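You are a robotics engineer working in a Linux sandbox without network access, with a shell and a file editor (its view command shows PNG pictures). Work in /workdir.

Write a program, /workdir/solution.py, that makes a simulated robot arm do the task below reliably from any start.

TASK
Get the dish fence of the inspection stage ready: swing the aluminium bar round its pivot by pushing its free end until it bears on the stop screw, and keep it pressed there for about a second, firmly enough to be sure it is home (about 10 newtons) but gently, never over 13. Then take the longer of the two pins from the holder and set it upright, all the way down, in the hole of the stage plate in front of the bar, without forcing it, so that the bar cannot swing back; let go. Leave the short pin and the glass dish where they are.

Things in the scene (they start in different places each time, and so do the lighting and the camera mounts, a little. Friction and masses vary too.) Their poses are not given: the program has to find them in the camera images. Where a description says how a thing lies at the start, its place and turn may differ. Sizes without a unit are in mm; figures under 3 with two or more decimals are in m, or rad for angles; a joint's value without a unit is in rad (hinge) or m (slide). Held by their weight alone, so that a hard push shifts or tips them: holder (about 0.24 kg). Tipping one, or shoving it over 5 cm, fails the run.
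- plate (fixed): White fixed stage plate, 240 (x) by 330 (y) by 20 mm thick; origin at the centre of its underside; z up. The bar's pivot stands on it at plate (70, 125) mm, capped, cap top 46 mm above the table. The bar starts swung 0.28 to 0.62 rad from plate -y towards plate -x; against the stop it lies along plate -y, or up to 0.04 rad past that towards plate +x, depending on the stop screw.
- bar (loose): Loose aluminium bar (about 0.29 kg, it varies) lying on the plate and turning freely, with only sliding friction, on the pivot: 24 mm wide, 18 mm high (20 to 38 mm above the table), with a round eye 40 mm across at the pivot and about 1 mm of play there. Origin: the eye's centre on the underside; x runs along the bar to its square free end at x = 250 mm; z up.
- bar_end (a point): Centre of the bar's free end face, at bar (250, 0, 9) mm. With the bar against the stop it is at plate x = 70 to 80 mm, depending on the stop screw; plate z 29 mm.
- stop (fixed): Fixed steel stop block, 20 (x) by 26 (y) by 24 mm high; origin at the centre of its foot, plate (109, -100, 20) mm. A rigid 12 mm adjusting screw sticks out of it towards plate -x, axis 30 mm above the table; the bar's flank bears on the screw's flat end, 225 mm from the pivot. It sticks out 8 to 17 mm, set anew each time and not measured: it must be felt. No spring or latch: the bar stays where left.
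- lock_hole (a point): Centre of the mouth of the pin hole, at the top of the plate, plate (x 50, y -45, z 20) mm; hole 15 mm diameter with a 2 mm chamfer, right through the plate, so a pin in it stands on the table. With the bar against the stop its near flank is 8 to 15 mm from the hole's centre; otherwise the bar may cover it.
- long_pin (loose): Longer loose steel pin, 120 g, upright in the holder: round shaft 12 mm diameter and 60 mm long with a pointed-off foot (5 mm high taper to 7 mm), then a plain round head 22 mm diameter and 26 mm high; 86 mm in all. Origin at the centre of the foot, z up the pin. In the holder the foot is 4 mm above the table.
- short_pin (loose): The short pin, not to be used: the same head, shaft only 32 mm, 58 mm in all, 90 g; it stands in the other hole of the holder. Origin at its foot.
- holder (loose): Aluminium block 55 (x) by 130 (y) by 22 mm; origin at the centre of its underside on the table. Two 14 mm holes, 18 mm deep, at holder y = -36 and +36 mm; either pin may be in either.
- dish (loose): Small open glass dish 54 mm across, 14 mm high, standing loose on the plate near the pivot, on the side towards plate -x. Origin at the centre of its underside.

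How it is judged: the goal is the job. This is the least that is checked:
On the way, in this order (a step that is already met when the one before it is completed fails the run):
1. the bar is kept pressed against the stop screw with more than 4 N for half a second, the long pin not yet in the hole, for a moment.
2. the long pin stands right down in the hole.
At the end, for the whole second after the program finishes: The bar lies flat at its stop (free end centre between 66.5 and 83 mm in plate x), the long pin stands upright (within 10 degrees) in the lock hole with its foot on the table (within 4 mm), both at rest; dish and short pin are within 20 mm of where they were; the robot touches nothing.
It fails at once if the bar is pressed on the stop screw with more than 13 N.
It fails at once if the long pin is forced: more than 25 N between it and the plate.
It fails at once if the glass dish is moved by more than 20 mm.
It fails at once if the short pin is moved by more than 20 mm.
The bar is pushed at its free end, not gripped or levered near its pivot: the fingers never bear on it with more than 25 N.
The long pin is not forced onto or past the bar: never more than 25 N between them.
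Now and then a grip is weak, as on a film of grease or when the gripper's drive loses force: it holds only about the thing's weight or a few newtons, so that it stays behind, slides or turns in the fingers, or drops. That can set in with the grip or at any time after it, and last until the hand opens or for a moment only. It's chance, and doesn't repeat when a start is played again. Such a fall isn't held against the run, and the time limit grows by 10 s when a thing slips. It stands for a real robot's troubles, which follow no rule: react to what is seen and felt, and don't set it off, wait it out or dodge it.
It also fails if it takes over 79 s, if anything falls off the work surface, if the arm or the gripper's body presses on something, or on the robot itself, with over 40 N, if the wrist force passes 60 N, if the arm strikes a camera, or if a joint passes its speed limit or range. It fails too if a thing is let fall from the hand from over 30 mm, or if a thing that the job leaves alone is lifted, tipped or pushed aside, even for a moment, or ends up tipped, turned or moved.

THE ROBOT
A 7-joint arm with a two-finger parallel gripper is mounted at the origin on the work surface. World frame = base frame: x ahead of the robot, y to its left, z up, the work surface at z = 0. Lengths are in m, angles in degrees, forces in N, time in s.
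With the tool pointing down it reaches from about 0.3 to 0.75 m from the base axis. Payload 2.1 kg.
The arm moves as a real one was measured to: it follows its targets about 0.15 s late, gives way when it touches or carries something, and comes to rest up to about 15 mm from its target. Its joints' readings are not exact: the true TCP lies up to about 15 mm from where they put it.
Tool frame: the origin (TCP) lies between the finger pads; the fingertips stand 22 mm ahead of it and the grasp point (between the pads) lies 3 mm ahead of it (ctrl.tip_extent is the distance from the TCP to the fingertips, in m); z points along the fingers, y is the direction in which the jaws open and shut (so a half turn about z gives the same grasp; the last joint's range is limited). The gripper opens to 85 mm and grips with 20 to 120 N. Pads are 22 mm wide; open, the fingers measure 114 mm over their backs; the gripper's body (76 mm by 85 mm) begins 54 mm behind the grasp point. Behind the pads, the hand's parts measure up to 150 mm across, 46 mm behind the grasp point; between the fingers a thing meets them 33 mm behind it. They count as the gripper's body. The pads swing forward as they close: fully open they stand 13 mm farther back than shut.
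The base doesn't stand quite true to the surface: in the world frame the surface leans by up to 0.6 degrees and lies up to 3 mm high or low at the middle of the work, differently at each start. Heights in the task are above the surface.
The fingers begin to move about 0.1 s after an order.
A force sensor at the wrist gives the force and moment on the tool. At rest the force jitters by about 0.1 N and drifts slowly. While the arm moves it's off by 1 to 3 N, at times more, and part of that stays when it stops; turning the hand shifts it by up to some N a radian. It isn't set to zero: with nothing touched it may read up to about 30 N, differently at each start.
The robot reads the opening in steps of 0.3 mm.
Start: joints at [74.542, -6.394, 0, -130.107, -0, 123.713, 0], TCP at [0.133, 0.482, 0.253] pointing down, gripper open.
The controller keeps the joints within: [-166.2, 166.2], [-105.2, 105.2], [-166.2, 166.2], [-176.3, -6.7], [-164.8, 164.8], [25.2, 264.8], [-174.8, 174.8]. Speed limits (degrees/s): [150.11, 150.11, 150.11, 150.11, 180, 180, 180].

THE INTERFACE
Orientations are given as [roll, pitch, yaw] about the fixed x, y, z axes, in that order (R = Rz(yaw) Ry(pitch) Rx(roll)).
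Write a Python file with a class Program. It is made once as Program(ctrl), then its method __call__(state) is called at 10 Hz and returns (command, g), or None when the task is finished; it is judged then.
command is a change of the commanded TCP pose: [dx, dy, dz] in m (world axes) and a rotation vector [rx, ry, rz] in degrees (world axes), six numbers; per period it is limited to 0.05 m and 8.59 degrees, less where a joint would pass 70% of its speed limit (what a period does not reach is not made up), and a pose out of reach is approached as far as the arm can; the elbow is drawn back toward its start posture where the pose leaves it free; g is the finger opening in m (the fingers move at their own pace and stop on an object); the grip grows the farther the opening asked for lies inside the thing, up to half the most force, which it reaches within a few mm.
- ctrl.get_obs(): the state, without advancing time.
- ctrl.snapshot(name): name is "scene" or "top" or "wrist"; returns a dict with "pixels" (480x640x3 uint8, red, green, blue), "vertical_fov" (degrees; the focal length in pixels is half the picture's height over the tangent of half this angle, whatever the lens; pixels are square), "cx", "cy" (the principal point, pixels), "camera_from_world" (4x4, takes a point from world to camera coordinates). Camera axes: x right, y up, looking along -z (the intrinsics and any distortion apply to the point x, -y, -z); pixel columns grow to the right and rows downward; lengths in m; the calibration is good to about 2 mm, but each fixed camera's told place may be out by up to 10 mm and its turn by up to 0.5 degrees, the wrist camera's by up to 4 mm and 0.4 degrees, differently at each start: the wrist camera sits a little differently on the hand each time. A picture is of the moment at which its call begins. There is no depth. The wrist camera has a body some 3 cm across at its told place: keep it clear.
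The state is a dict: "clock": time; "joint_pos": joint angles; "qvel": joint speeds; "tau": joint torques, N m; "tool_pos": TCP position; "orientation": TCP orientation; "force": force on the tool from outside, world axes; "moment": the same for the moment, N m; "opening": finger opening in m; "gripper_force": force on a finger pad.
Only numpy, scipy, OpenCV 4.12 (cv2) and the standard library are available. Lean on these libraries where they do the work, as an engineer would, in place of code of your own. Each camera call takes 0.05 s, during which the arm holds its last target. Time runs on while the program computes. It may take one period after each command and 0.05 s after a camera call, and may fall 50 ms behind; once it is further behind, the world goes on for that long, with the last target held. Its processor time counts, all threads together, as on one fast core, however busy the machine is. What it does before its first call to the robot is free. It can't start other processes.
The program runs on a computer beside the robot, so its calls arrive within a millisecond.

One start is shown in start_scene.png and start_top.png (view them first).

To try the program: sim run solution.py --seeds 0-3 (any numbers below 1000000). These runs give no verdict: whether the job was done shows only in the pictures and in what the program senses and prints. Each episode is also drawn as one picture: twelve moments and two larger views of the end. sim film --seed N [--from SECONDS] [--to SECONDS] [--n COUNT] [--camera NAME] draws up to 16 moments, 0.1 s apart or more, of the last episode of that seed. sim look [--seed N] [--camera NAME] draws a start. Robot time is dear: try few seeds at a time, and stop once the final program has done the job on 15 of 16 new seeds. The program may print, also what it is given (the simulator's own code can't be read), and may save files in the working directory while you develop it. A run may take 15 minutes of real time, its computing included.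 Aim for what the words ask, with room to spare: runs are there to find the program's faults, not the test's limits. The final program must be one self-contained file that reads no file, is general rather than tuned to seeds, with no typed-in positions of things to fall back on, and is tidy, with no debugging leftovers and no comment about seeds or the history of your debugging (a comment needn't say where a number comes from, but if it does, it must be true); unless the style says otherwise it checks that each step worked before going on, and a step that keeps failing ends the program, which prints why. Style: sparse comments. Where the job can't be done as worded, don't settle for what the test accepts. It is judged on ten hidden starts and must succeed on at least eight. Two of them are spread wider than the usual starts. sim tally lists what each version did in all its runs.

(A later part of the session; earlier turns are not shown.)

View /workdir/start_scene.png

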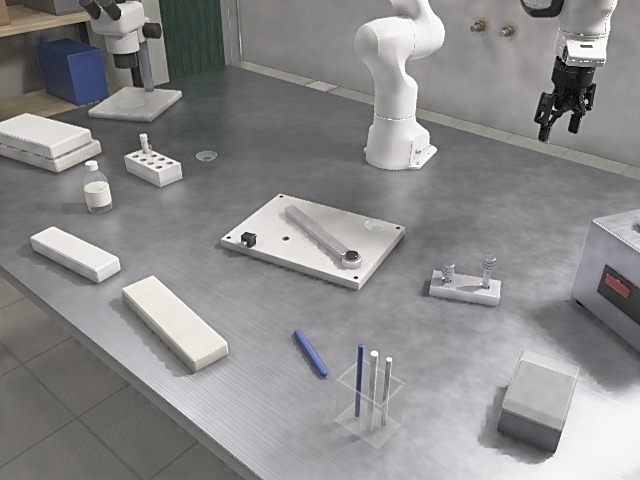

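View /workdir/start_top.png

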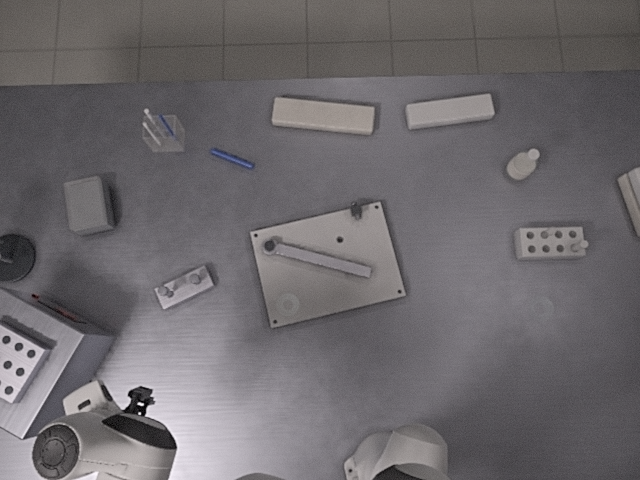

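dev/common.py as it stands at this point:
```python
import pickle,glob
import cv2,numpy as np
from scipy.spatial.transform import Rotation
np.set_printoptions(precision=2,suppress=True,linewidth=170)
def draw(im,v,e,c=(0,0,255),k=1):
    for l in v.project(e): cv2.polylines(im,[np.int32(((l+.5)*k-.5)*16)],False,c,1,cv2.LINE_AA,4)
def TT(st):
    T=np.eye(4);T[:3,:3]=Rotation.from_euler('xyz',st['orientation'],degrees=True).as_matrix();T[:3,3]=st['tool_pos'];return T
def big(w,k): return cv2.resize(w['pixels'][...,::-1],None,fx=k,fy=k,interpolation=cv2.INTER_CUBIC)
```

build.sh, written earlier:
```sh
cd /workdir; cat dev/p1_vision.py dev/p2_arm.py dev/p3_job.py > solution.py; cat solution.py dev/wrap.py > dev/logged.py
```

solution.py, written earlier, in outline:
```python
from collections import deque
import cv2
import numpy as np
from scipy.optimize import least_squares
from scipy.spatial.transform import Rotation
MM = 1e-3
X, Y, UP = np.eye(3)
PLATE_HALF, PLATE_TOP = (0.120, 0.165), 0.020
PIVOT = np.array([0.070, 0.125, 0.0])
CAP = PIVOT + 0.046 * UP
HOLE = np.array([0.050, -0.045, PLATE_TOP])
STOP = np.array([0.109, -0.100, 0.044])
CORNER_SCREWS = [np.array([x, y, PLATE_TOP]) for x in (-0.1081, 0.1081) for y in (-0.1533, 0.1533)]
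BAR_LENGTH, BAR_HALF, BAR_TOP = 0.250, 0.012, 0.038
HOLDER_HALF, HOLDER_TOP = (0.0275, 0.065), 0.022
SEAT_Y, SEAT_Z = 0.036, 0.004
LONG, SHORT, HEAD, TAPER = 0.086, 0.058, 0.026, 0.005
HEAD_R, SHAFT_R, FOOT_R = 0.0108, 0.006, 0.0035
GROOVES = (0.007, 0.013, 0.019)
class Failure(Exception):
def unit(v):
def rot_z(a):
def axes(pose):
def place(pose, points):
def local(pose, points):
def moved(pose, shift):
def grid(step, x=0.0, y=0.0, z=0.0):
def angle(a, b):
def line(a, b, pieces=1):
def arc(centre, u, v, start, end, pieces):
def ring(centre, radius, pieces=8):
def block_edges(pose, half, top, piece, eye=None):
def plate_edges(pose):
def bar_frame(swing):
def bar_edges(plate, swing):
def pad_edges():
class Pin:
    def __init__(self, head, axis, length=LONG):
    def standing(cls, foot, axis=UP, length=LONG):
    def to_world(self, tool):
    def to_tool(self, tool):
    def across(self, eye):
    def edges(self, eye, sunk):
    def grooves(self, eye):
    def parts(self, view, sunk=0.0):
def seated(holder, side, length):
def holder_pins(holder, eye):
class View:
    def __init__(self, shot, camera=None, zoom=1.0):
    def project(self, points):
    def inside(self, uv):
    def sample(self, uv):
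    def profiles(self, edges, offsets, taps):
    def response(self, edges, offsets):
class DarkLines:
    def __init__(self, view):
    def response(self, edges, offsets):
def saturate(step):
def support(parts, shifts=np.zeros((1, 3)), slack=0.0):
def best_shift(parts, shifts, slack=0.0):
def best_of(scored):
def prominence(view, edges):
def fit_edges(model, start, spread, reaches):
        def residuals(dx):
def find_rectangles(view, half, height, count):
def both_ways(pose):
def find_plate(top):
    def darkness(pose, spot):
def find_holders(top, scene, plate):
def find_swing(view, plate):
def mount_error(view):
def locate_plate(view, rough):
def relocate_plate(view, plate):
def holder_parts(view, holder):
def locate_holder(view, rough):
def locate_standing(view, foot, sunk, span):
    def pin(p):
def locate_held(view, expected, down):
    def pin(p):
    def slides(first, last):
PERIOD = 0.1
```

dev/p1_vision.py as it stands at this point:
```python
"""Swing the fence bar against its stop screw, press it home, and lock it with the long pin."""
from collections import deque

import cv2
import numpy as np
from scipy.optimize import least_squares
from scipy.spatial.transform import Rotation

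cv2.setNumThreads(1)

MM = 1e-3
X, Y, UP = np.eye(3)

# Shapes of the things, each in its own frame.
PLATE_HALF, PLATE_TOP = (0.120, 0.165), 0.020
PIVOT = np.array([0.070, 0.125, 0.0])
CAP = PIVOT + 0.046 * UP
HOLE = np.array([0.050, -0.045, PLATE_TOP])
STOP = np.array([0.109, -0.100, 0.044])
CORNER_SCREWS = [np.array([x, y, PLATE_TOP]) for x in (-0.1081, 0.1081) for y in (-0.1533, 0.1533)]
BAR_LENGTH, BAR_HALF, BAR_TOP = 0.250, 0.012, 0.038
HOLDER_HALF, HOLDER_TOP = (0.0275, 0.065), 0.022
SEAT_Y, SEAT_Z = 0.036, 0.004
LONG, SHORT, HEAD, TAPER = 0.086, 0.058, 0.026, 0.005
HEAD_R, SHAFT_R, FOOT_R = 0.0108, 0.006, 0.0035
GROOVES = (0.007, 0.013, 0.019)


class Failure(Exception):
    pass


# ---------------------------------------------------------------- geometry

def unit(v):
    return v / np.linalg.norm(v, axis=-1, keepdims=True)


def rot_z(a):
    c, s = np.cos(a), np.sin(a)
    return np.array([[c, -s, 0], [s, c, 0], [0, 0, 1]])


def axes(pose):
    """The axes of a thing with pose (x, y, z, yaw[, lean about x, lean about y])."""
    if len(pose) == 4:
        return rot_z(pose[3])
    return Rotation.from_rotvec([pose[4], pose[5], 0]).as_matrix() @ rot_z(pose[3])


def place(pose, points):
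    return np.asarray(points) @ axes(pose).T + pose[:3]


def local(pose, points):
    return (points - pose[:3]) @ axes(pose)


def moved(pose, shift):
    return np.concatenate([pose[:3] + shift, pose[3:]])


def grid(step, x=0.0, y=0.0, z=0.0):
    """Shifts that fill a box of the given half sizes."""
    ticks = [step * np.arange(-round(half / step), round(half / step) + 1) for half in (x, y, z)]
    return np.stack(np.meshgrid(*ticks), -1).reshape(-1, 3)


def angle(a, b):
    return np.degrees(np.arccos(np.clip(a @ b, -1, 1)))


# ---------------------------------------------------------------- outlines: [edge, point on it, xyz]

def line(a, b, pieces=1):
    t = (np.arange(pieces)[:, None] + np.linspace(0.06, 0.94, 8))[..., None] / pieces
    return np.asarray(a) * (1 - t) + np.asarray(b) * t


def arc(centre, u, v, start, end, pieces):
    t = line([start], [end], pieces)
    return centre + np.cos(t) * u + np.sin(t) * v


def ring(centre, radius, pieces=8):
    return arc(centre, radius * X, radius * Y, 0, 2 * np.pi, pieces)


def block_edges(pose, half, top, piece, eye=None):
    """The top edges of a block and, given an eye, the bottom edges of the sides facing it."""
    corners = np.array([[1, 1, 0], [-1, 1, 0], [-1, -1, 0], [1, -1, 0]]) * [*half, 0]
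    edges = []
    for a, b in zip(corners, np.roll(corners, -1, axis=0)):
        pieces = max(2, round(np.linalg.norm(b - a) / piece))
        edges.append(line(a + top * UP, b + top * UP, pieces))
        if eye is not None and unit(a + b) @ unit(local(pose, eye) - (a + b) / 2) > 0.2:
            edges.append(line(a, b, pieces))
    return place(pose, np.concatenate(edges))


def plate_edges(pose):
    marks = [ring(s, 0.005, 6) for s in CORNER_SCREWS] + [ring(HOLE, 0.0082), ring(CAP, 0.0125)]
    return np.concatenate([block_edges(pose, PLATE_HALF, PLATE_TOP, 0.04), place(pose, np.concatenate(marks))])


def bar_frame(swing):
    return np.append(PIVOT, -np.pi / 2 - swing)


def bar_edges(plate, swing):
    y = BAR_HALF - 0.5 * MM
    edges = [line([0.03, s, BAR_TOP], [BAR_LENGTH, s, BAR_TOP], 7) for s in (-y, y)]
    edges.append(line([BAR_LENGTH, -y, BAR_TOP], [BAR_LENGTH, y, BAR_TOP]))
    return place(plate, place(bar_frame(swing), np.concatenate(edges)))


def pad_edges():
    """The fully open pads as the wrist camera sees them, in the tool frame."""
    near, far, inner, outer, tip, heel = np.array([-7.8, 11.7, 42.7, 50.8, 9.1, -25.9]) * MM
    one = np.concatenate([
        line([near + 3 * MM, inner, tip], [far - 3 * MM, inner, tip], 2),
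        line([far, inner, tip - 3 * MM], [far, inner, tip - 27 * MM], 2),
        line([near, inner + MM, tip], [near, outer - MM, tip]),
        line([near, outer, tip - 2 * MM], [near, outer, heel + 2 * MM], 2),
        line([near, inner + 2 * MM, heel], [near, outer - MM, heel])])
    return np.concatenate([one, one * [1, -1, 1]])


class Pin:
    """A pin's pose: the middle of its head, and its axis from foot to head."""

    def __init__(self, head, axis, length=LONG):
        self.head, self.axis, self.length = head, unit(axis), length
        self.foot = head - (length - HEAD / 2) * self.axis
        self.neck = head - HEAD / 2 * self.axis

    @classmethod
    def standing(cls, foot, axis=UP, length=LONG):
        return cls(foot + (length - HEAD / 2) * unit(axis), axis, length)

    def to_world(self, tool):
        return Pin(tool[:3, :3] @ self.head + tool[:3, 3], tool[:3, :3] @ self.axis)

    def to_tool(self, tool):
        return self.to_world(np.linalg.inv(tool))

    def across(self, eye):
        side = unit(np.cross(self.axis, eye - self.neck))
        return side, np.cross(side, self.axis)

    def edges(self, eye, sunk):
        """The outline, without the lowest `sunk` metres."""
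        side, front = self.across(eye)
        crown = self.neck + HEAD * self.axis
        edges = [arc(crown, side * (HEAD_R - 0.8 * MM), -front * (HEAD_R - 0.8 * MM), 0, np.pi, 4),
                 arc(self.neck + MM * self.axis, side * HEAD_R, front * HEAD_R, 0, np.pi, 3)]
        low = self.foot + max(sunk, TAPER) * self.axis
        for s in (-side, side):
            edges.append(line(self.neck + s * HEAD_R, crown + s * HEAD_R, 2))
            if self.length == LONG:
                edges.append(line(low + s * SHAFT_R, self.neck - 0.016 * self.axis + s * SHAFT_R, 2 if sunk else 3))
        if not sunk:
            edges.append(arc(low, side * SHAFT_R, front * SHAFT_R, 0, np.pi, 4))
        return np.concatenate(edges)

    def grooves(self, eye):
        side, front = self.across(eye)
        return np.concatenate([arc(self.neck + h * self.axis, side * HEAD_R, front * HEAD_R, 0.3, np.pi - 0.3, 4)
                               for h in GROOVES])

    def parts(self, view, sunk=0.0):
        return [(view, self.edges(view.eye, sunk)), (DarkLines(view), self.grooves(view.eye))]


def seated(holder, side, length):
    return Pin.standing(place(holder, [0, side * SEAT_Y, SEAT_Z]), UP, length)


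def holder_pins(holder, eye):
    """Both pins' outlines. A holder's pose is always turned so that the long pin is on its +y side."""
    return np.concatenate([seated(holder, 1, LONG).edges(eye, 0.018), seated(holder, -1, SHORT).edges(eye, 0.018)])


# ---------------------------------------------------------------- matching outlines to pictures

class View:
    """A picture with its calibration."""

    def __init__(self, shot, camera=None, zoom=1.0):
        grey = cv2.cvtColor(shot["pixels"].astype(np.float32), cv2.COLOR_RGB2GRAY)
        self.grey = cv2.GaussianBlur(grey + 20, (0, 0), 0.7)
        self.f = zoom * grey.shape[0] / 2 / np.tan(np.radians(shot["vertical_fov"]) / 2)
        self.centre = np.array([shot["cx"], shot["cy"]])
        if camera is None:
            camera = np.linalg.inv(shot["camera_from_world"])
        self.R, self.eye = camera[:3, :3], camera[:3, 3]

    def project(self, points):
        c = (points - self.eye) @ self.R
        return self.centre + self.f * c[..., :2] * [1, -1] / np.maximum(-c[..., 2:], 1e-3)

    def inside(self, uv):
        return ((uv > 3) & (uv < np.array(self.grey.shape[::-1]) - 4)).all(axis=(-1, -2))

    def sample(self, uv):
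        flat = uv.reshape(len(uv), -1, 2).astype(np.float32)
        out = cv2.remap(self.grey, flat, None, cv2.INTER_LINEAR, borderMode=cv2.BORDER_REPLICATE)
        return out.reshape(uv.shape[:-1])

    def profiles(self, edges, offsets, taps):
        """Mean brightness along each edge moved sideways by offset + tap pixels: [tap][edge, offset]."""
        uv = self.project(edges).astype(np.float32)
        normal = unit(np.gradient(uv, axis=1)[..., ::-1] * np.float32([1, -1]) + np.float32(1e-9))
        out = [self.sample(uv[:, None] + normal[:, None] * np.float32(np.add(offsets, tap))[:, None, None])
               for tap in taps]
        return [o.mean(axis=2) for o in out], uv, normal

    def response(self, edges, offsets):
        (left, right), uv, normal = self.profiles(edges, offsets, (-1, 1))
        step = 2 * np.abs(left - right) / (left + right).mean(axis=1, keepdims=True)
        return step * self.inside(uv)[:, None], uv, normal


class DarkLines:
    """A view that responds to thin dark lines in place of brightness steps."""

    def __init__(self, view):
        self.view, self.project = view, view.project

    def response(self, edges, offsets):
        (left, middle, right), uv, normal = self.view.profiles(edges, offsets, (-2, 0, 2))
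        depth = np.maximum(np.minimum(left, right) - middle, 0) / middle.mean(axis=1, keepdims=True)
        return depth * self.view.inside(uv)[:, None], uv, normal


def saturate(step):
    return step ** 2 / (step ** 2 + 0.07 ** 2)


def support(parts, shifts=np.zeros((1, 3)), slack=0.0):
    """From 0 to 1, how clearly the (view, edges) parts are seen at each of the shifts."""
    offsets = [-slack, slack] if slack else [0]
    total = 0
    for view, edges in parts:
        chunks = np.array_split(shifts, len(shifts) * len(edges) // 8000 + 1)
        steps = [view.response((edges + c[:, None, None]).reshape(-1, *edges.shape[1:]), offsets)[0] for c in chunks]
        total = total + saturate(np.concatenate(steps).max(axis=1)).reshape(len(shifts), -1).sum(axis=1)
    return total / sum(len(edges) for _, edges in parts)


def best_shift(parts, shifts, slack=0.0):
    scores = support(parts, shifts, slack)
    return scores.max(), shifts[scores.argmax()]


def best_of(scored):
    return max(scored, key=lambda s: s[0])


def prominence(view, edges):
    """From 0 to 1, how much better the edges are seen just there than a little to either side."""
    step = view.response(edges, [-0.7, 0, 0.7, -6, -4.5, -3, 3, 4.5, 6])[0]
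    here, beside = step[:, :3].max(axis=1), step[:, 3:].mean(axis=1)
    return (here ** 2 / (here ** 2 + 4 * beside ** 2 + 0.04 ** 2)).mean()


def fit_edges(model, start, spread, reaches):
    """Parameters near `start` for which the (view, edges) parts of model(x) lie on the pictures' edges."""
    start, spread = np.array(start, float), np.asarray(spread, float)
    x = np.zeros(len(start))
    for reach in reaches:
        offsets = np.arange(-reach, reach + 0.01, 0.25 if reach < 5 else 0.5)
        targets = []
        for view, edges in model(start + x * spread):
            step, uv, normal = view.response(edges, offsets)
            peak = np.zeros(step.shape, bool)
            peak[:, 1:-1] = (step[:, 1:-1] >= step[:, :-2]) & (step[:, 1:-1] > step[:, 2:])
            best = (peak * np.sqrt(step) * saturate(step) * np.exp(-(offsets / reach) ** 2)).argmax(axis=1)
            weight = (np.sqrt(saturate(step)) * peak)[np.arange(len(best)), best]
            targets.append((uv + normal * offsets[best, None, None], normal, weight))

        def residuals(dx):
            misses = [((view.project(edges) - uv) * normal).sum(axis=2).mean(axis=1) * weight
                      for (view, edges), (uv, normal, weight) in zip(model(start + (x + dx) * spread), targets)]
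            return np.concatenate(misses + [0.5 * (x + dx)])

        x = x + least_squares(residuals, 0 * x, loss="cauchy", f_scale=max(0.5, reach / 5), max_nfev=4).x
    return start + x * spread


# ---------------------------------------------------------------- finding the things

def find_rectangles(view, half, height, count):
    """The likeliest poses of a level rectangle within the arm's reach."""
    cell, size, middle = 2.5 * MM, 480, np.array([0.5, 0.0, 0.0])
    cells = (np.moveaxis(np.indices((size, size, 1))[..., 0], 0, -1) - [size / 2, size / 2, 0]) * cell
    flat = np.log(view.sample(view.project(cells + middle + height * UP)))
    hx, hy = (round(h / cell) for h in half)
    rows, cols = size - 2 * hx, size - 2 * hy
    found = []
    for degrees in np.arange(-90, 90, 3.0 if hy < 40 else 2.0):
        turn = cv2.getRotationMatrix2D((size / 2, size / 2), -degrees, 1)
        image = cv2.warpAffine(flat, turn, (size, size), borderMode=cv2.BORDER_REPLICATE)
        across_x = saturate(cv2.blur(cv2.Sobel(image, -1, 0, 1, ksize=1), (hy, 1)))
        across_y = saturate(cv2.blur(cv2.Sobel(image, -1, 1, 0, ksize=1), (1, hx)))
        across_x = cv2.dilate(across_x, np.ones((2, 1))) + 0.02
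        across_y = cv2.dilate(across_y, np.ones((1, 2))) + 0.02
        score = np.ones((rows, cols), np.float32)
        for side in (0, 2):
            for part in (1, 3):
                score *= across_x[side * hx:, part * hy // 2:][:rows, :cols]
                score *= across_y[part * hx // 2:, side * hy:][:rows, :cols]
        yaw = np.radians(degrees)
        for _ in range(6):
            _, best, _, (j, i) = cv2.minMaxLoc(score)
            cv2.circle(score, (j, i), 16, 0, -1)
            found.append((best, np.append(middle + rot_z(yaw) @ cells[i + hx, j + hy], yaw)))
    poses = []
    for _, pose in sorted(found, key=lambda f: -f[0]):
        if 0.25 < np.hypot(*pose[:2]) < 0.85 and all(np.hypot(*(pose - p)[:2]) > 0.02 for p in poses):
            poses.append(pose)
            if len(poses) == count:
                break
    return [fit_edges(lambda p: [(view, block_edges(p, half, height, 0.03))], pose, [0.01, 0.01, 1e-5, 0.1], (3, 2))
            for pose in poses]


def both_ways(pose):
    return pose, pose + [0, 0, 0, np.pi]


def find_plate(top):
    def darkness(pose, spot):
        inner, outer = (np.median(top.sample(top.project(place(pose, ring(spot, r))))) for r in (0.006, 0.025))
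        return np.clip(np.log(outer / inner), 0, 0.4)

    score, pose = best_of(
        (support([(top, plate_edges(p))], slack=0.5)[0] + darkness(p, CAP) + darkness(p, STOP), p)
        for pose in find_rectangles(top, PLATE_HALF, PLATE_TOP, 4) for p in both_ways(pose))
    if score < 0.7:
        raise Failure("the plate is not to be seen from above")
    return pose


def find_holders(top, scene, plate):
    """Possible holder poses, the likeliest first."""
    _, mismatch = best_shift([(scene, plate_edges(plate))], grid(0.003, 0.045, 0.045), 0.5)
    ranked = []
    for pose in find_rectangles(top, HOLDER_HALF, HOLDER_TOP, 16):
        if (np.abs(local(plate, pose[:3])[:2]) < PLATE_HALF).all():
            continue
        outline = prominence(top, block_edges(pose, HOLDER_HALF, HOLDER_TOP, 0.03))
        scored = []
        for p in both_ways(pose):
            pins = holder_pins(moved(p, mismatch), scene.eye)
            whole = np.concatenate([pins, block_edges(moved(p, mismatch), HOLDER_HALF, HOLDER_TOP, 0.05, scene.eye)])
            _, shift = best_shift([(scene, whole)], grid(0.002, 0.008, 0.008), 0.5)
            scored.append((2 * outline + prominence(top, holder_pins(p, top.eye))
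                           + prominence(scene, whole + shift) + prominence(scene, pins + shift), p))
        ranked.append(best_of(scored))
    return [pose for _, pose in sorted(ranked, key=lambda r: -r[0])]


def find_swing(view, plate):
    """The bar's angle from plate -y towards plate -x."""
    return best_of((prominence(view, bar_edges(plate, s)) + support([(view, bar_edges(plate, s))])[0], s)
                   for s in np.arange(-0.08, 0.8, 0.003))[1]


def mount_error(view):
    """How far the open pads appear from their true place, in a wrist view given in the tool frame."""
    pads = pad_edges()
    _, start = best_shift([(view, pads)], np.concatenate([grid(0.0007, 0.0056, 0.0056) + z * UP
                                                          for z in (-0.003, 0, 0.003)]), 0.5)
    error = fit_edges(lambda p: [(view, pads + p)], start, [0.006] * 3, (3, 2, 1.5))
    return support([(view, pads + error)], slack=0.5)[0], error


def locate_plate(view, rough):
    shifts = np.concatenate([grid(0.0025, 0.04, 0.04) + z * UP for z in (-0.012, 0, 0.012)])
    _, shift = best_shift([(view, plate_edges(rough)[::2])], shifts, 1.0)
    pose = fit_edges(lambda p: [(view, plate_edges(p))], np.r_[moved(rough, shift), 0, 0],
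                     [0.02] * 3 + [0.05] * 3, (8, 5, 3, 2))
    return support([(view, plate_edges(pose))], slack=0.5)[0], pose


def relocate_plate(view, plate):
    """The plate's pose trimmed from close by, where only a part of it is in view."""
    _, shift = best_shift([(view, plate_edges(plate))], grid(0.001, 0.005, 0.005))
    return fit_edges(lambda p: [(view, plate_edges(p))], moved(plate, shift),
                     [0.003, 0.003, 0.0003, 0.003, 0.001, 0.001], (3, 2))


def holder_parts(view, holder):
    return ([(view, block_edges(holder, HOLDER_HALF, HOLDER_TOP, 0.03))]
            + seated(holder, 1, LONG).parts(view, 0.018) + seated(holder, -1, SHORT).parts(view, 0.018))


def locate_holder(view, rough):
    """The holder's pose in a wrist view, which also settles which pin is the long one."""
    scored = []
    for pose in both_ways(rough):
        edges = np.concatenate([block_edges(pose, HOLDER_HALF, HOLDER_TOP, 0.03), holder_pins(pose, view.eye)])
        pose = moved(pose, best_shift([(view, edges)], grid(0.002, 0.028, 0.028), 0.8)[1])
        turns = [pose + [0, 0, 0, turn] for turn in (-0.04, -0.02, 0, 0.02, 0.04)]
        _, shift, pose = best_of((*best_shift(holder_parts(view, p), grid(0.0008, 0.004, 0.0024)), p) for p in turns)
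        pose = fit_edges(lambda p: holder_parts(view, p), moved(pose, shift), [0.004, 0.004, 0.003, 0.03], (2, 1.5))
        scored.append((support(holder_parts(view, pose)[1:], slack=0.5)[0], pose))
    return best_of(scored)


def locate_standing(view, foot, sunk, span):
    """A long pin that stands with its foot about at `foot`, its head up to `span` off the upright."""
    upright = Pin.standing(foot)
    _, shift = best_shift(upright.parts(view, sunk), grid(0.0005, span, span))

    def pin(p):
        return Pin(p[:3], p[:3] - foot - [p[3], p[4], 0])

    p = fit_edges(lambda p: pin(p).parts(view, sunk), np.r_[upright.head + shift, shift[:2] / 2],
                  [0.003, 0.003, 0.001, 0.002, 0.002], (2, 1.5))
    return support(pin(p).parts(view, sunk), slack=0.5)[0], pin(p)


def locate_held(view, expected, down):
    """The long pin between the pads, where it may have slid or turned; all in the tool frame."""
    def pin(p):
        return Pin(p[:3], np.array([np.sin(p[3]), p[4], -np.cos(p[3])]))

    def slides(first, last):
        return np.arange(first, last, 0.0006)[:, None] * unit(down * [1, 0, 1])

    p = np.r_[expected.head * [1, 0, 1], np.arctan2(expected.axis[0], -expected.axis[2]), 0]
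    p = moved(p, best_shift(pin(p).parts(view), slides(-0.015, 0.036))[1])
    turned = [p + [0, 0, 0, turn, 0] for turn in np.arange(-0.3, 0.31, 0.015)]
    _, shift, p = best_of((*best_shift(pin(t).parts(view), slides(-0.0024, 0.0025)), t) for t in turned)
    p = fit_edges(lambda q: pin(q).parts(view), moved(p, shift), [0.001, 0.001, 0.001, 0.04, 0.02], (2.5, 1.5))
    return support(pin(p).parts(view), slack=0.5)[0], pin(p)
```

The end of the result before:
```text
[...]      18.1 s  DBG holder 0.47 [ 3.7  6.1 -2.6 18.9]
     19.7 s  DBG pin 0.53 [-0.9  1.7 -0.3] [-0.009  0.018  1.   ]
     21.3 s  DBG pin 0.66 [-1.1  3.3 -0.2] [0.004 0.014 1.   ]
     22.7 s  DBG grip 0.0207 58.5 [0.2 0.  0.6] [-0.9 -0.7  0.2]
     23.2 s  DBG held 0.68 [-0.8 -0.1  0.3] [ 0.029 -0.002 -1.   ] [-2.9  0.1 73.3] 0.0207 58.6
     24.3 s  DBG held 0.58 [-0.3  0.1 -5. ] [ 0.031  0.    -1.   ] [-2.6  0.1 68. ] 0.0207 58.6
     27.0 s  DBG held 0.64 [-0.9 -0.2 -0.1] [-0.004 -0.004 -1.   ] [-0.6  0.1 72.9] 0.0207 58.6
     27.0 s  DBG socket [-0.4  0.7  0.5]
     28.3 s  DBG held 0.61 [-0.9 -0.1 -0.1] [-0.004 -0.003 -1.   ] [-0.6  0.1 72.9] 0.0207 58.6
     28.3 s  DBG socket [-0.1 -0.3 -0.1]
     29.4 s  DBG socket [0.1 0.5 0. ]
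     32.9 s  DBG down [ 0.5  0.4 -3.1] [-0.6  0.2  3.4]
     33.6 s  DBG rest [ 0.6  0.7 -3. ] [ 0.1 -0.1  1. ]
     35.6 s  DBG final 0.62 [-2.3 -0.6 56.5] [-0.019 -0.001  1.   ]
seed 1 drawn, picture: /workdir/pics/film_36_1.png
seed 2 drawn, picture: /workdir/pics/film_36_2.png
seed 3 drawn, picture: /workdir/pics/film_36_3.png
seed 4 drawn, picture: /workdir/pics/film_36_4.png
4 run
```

```bash
cd /workdir/dev; cat > load.py <<'E'
import sys;sys.path.insert(0,'/workdir')
from solution import *
from common import *
class Run:
    def __init__(s,i):
        s.d=pickle.load(open('/workdir/dev/data/r%s.pkl'%i,'rb'));s.W=[(st,x) for n,st,x in s.d['shots'] if n=='wrist']
    def at(s,t): return min(range(len(s.W)),key=lambda i:abs(s.W[i][0]['clock']-t))
    def world(s,i): x=s.W[i][1];return View(x,np.linalg.inv(x['camera_from_world'])@s.d['fix'],WRIST_ZOOM)
    def hand(s,i): return View(s.W[i][1],s.d['mount'],WRIST_ZOOM)
    def pic(s,i,parts,k=3,box=(220,460,220,420)):
        im=big(s.W[i][1],k)
        for v,e in parts: draw(im,v,e,(0,0,255) if isinstance(v,View) else (0,255,0),k)
        return im[box[0]*k:box[1]*k,box[2]*k:box[3]*k]
def sheet(ims,n,fn='o.png'):
    ims=ims+[ims[0]*0]*(-len(ims)%n);cv2.imwrite('/workdir/dev/'+fn,np.vstack([np.hstack(ims[i:i+n]) for i in range(0,len(ims),n)]))
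E
cat > t10.py <<'E'
from load import *
ims=[]
for r,ts in(('21bd6',(24.3,25.5)),('747e2',(24.1,25.2,27.9)),('d5492',(23.2,24.3,27.0))):
    R=Run(r);p=Pin(np.zeros(3),-UP)
    for t in ts:
        i=R.at(t);s,p=locate_held(R.hand(i),p,UP);print(s,p.head*1e3,p.axis);ims.append(R.pic(i,p.parts(R.hand(i)),3,(250,460,245,395)))
sheet(ims,4)
R=Run('21bd6');ims=[];pl=R.d['plate']
for t in(28.9,30.4,31.6,37.1):
    i=R.at(t);v=R.world(i);ims.append(R.pic(i,[(v,plate_edges(relocate_plate(v,pl)))],1,(0,480,0,640)))
sheet(ims,2,'w.png')
E
python3 t10.py
```

View /workdir/dev/o.png

View /workdir/dev/w.png

```text
0.76471305 [-0.29 -0.52  0.03] [-0.03 -0.   -1.  ]
0.47116217 [ 0.07 -0.19  1.2 ] [ 0.26  0.01 -0.97]
0.75249803 [ 0.05 -0.17  0.51] [ 0.01 -0.01 -1.  ]
0.659431 [ 0.54 -0.12 -4.76] [ 0.01 -0.01 -1.  ]
0.6327331 [ 0.41 -0.31 -4.94] [ 0.02 -0.01 -1.  ]
0.59931135 [-0.02 -0.09  7.6 ] [-0. -0. -1.]
0.607219 [-0.15 -0.07  1.18] [-0. -0. -1.]
0.64116806 [-0.86 -0.16 -0.02] [-0. -0. -1.]
```

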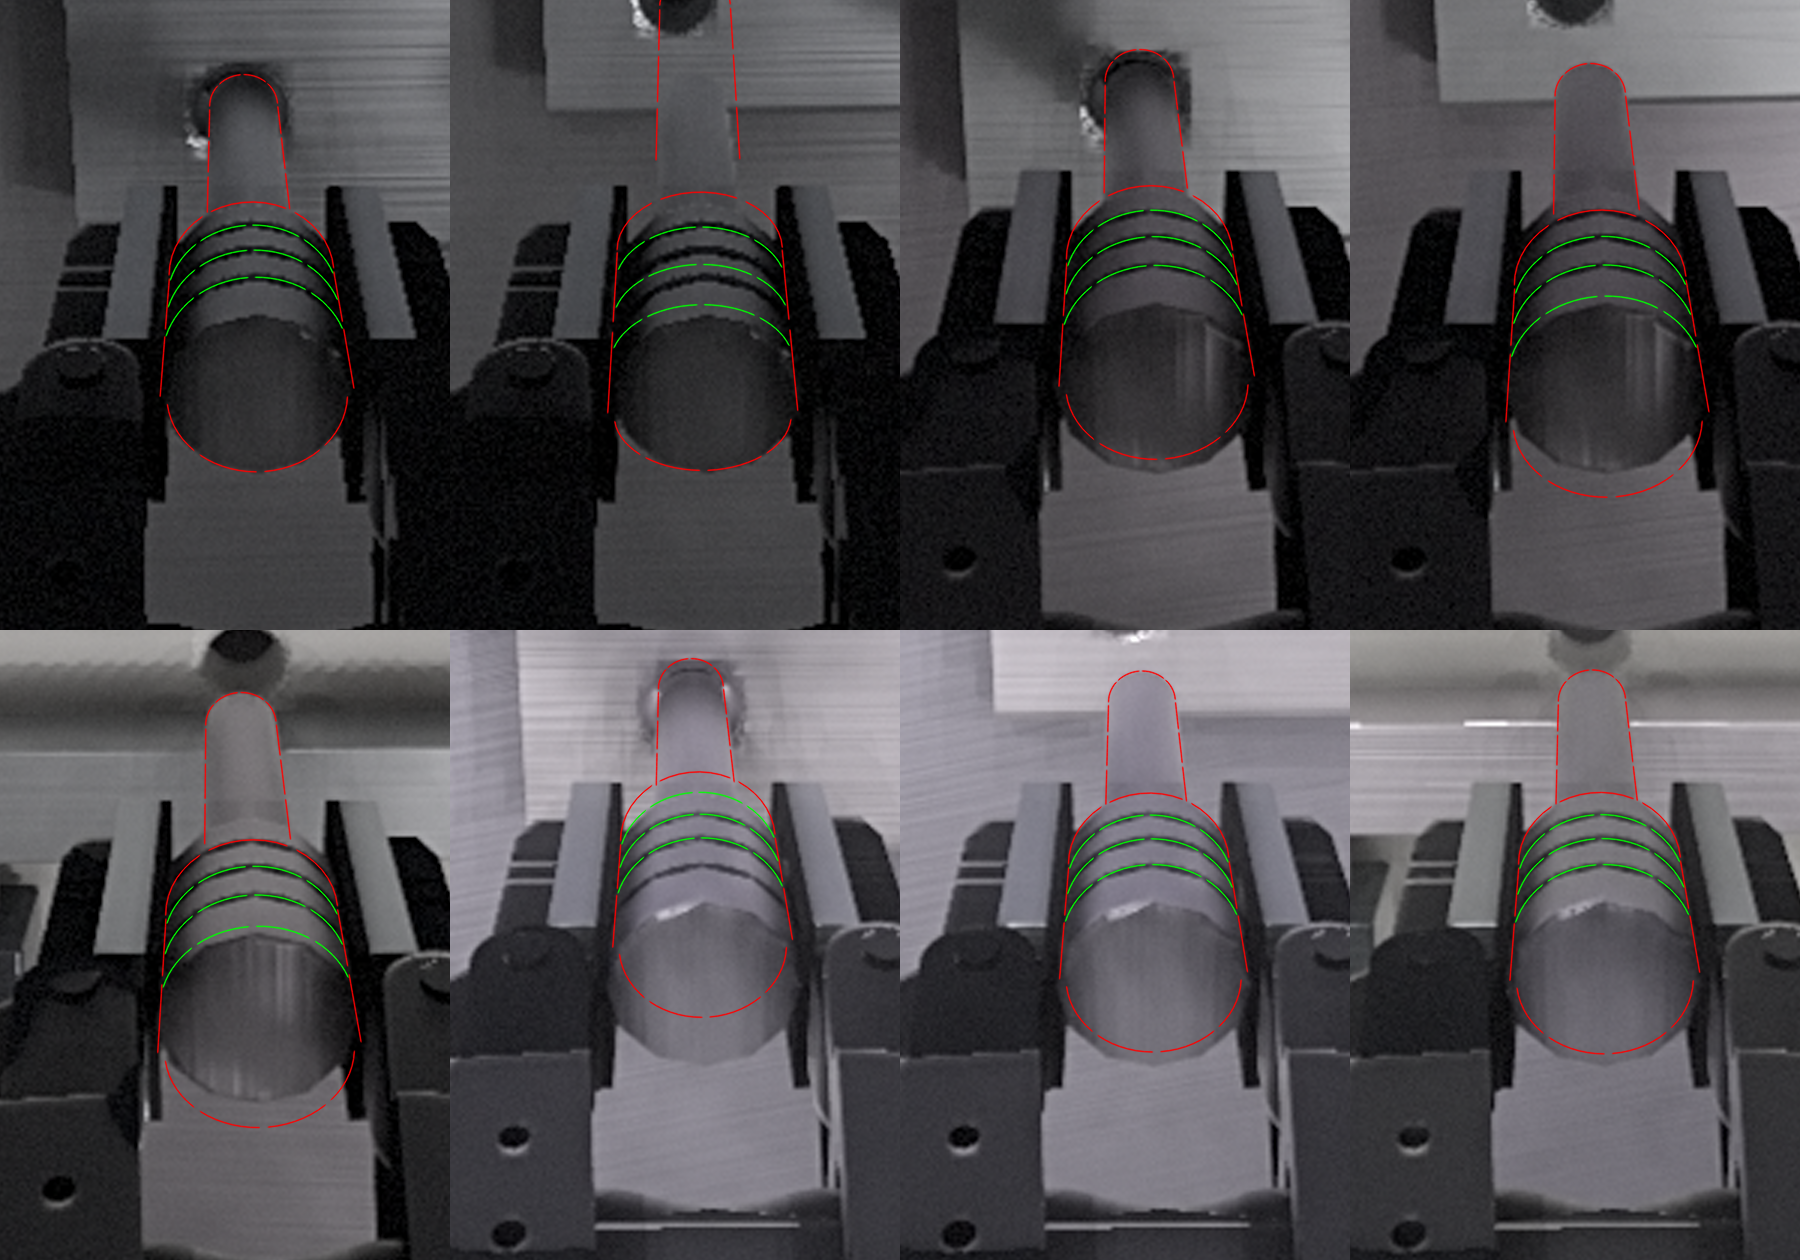

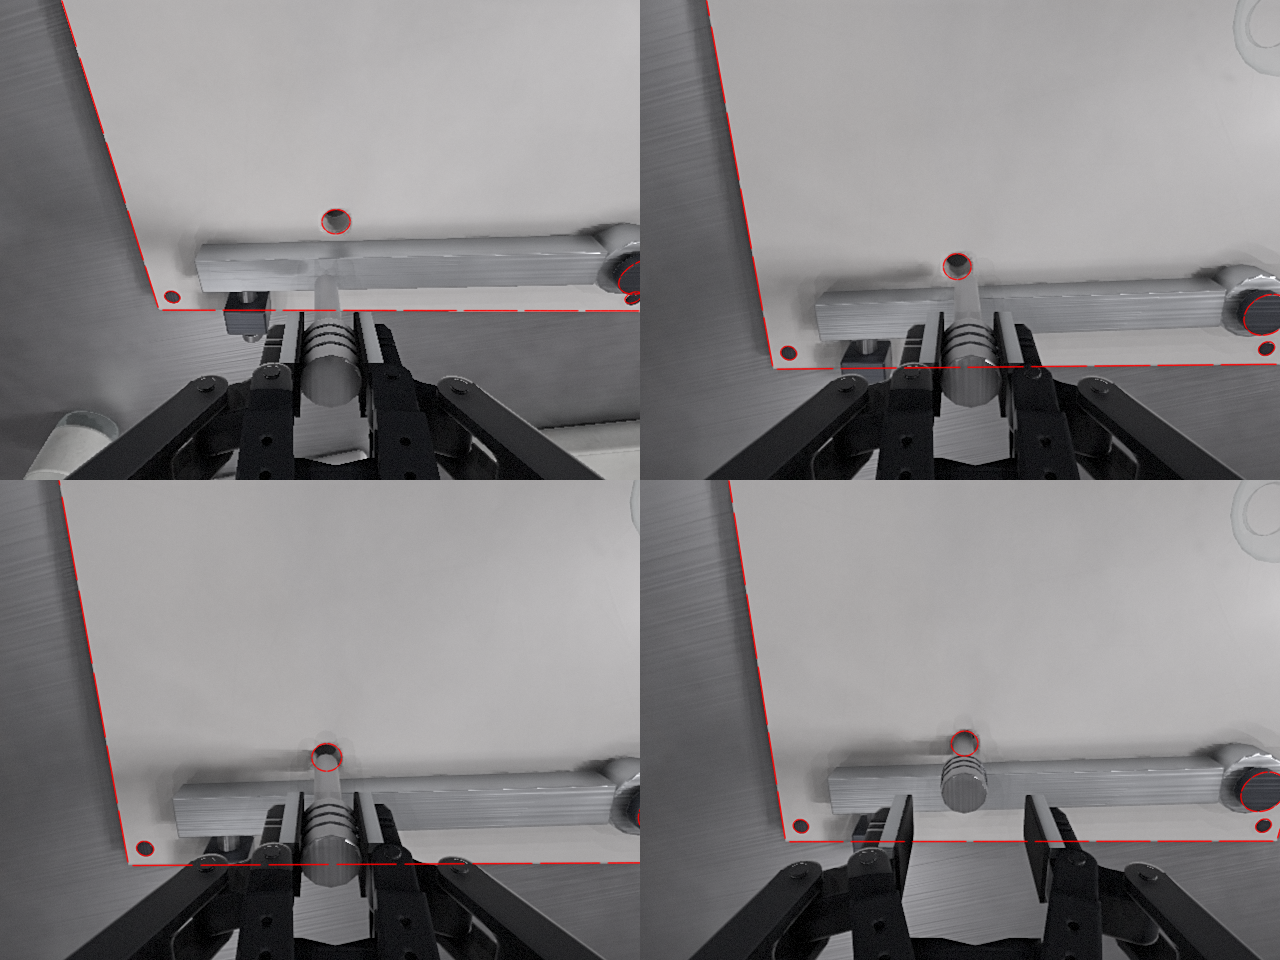

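```bash
cd /workdir/dev; python3 - <<'E'
s=open('p1_vision.py').read()
a=s.index('def support(');b=s.index('def best_of')
s=s[:a]+'''def clarity(view, edges, shifts, slack):
    """From 0 to 1, how clearly each edge is seen at each of the shifts: [shift, edge]."""
    offsets = [-slack, slack] if slack else [0]
    chunks = np.array_split(shifts, len(shifts) * len(edges) // 8000 + 1)
    steps = [view.response((edges + c[:, None, None]).reshape(-1, *edges.shape[1:]), offsets)[0] for c in chunks]
    return saturate(np.concatenate(steps).max(axis=1)).reshape(len(shifts), -1)


def support(parts, shifts=np.zeros((1, 3)), slack=0.5):
    """How well the (view, edges) parts are seen at each shift. A head counts by its faintest groove."""
    edges = np.hstack([clarity(v, e, shifts, slack) for v, e in parts if isinstance(v, View)]).mean(axis=1)
    heads = [clarity(v, e, shifts, slack).reshape(len(shifts), len(GROOVES), -1).mean(axis=2).min(axis=1)
             for v, e in parts if isinstance(v, DarkLines)]
    return (edges + np.mean(heads, axis=0)) / 2 if heads else edges


def best_shift(parts, shifts, slack=0.5):
    scores = support(parts, shifts, slack)
    return scores.max(), shifts[scores.argmax()]


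'''+s[b:]
s=s.replace(", slack=0.5)[0]",")[0]").replace("0.045, 0.045), 0.5)","0.045, 0.045))").replace("0.008, 0.008), 0.5)","0.008, 0.008))").replace("0.003)]), 0.5)","0.003)]))")
s=s.replace('''    def __init__(self, view):
        self.view, self.project = view, view.project''','''    def __init__(self, view, width):
        self.view, self.project, self.width = view, view.project, width''').replace("(-2, 0, 2))","(-self.width, 0, self.width))")
s=s.replace('''        return [(view, self.edges(view.eye, sunk)), (DarkLines(view), self.grooves(view.eye))]''','''        spacing = np.linalg.norm(view.project(self.head + 0.006 * self.axis) - view.project(self.head))
        return [(view, self.edges(view.eye, sunk)),
                (DarkLines(view, np.clip(spacing / 2.5, 1.5, 4)), self.grooves(view.eye))]''')
s=s.replace('''        edges = [arc(crown, side * (HEAD_R - 0.8 * MM), -front * (HEAD_R - 0.8 * MM), 0, np.pi, 4),''','''        edges = [arc(crown, side * CROWN_R, -front * CROWN_R, 0, np.pi, 6),''').replace("HEAD_R, SHAFT_R, FOOT_R = 0.0108,","HEAD_R, CROWN_R, SHAFT_R, FOOT_R = 0.0108, 0.0102,")
s=s.replace("[0.001, 0.001, 0.001, 0.04, 0.02], (2.5, 1.5))","[0.004, 0.001, 0.004, 0.04, 0.02], (4, 2.5, 1.5))")
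open('p1_vision.py','w').write(s)
E
sh build.sh; cat > t10.py <<'E'
from load import *
import solution as S,time
ims=[]
if len(sys.argv)>1: S.HEAD_R,S.CROWN_R=[float(a)*1e-3 for a in sys.argv[1:3]]
for r,ts,z in(('de99d',(24.6,25.8,28.5,29.9,31.4,35.2),-1.6),('21bd6',(24.3,25.5,28.8,30.3,31.6,35.2),-.3),('747e2',(24.1,25.2,27.9,29.3,30.8,34.4),-3.6),('d5492',(23.2,24.3,27.0,28.3,29.4,33.6),-3.2)):
    R=Run(r);p0=Pin(np.zeros(3),-UP);o=[]
    for t in ts:
        i=R.at(t);t0=time.process_time();s,p=locate_held(R.hand(i),p0,UP);o.append([s,p.head[0]*1e3,p.head[2]*1e3-z,np.degrees(p.axis[0]),p.foot[0]*1e3]);ims.append(R.pic(i,p.parts(R.hand(i)),2,(250,460,245,395)))
    print(np.array(o).T,time.process_time()-t0)
sheet(ims,6)
E
python3 t10.py
```

View /workdir/dev/o.png

```text
[[ 0.73  0.69  0.71  0.76  0.79  0.76]
 [ 0.36  0.43 -0.76 -0.73 -0.65 -0.61]
 [ 2.49  2.64  0.56  0.55  0.68  0.5 ]
 [-0.95 -0.55 -0.4  -0.67 -0.69 -2.58]
 [ 1.58  1.13 -0.25  0.13  0.23  2.68]] 0.09128753
[[ 0.79  0.72  0.81  0.68  0.75  0.73]
 [-0.08  0.27  0.28 -0.44  0.06  0.27]
 [ 1.15  1.2   1.27  0.89  1.61  1.36]
 [ 0.66 -1.06 -0.98  2.67  3.79 -0.5 ]
 [-0.92  1.62  1.53 -3.85 -4.77  0.91]] 0.10671781999999963
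[[ 0.72  0.66  0.6   0.6   0.63  0.65]
 [-2.86 -2.46 -0.35 -0.04 -0.55 -2.5 ]
 [-1.11 -0.84  2.88  3.39  2.54 -0.72]
 [ 0.07 -1.92 -1.19 -1.13 -1.32 -0.99]
 [-2.96 -0.01  1.17  1.4   1.13 -1.25]] 0.10468469000000002
[[ 0.55  0.62  0.59  0.61  0.54  0.51]
 [ 0.3  -3.41 -3.43 -3.43 -0.66 -0.24]
 [ 5.56 -1.6  -1.49 -1.53  4.57  4.46]
 [ 1.96 -1.   -0.85 -0.86  4.63  1.17]
 [-2.19 -2.13 -2.35 -2.33 -6.55 -1.73]] 0.09588117000000018
```

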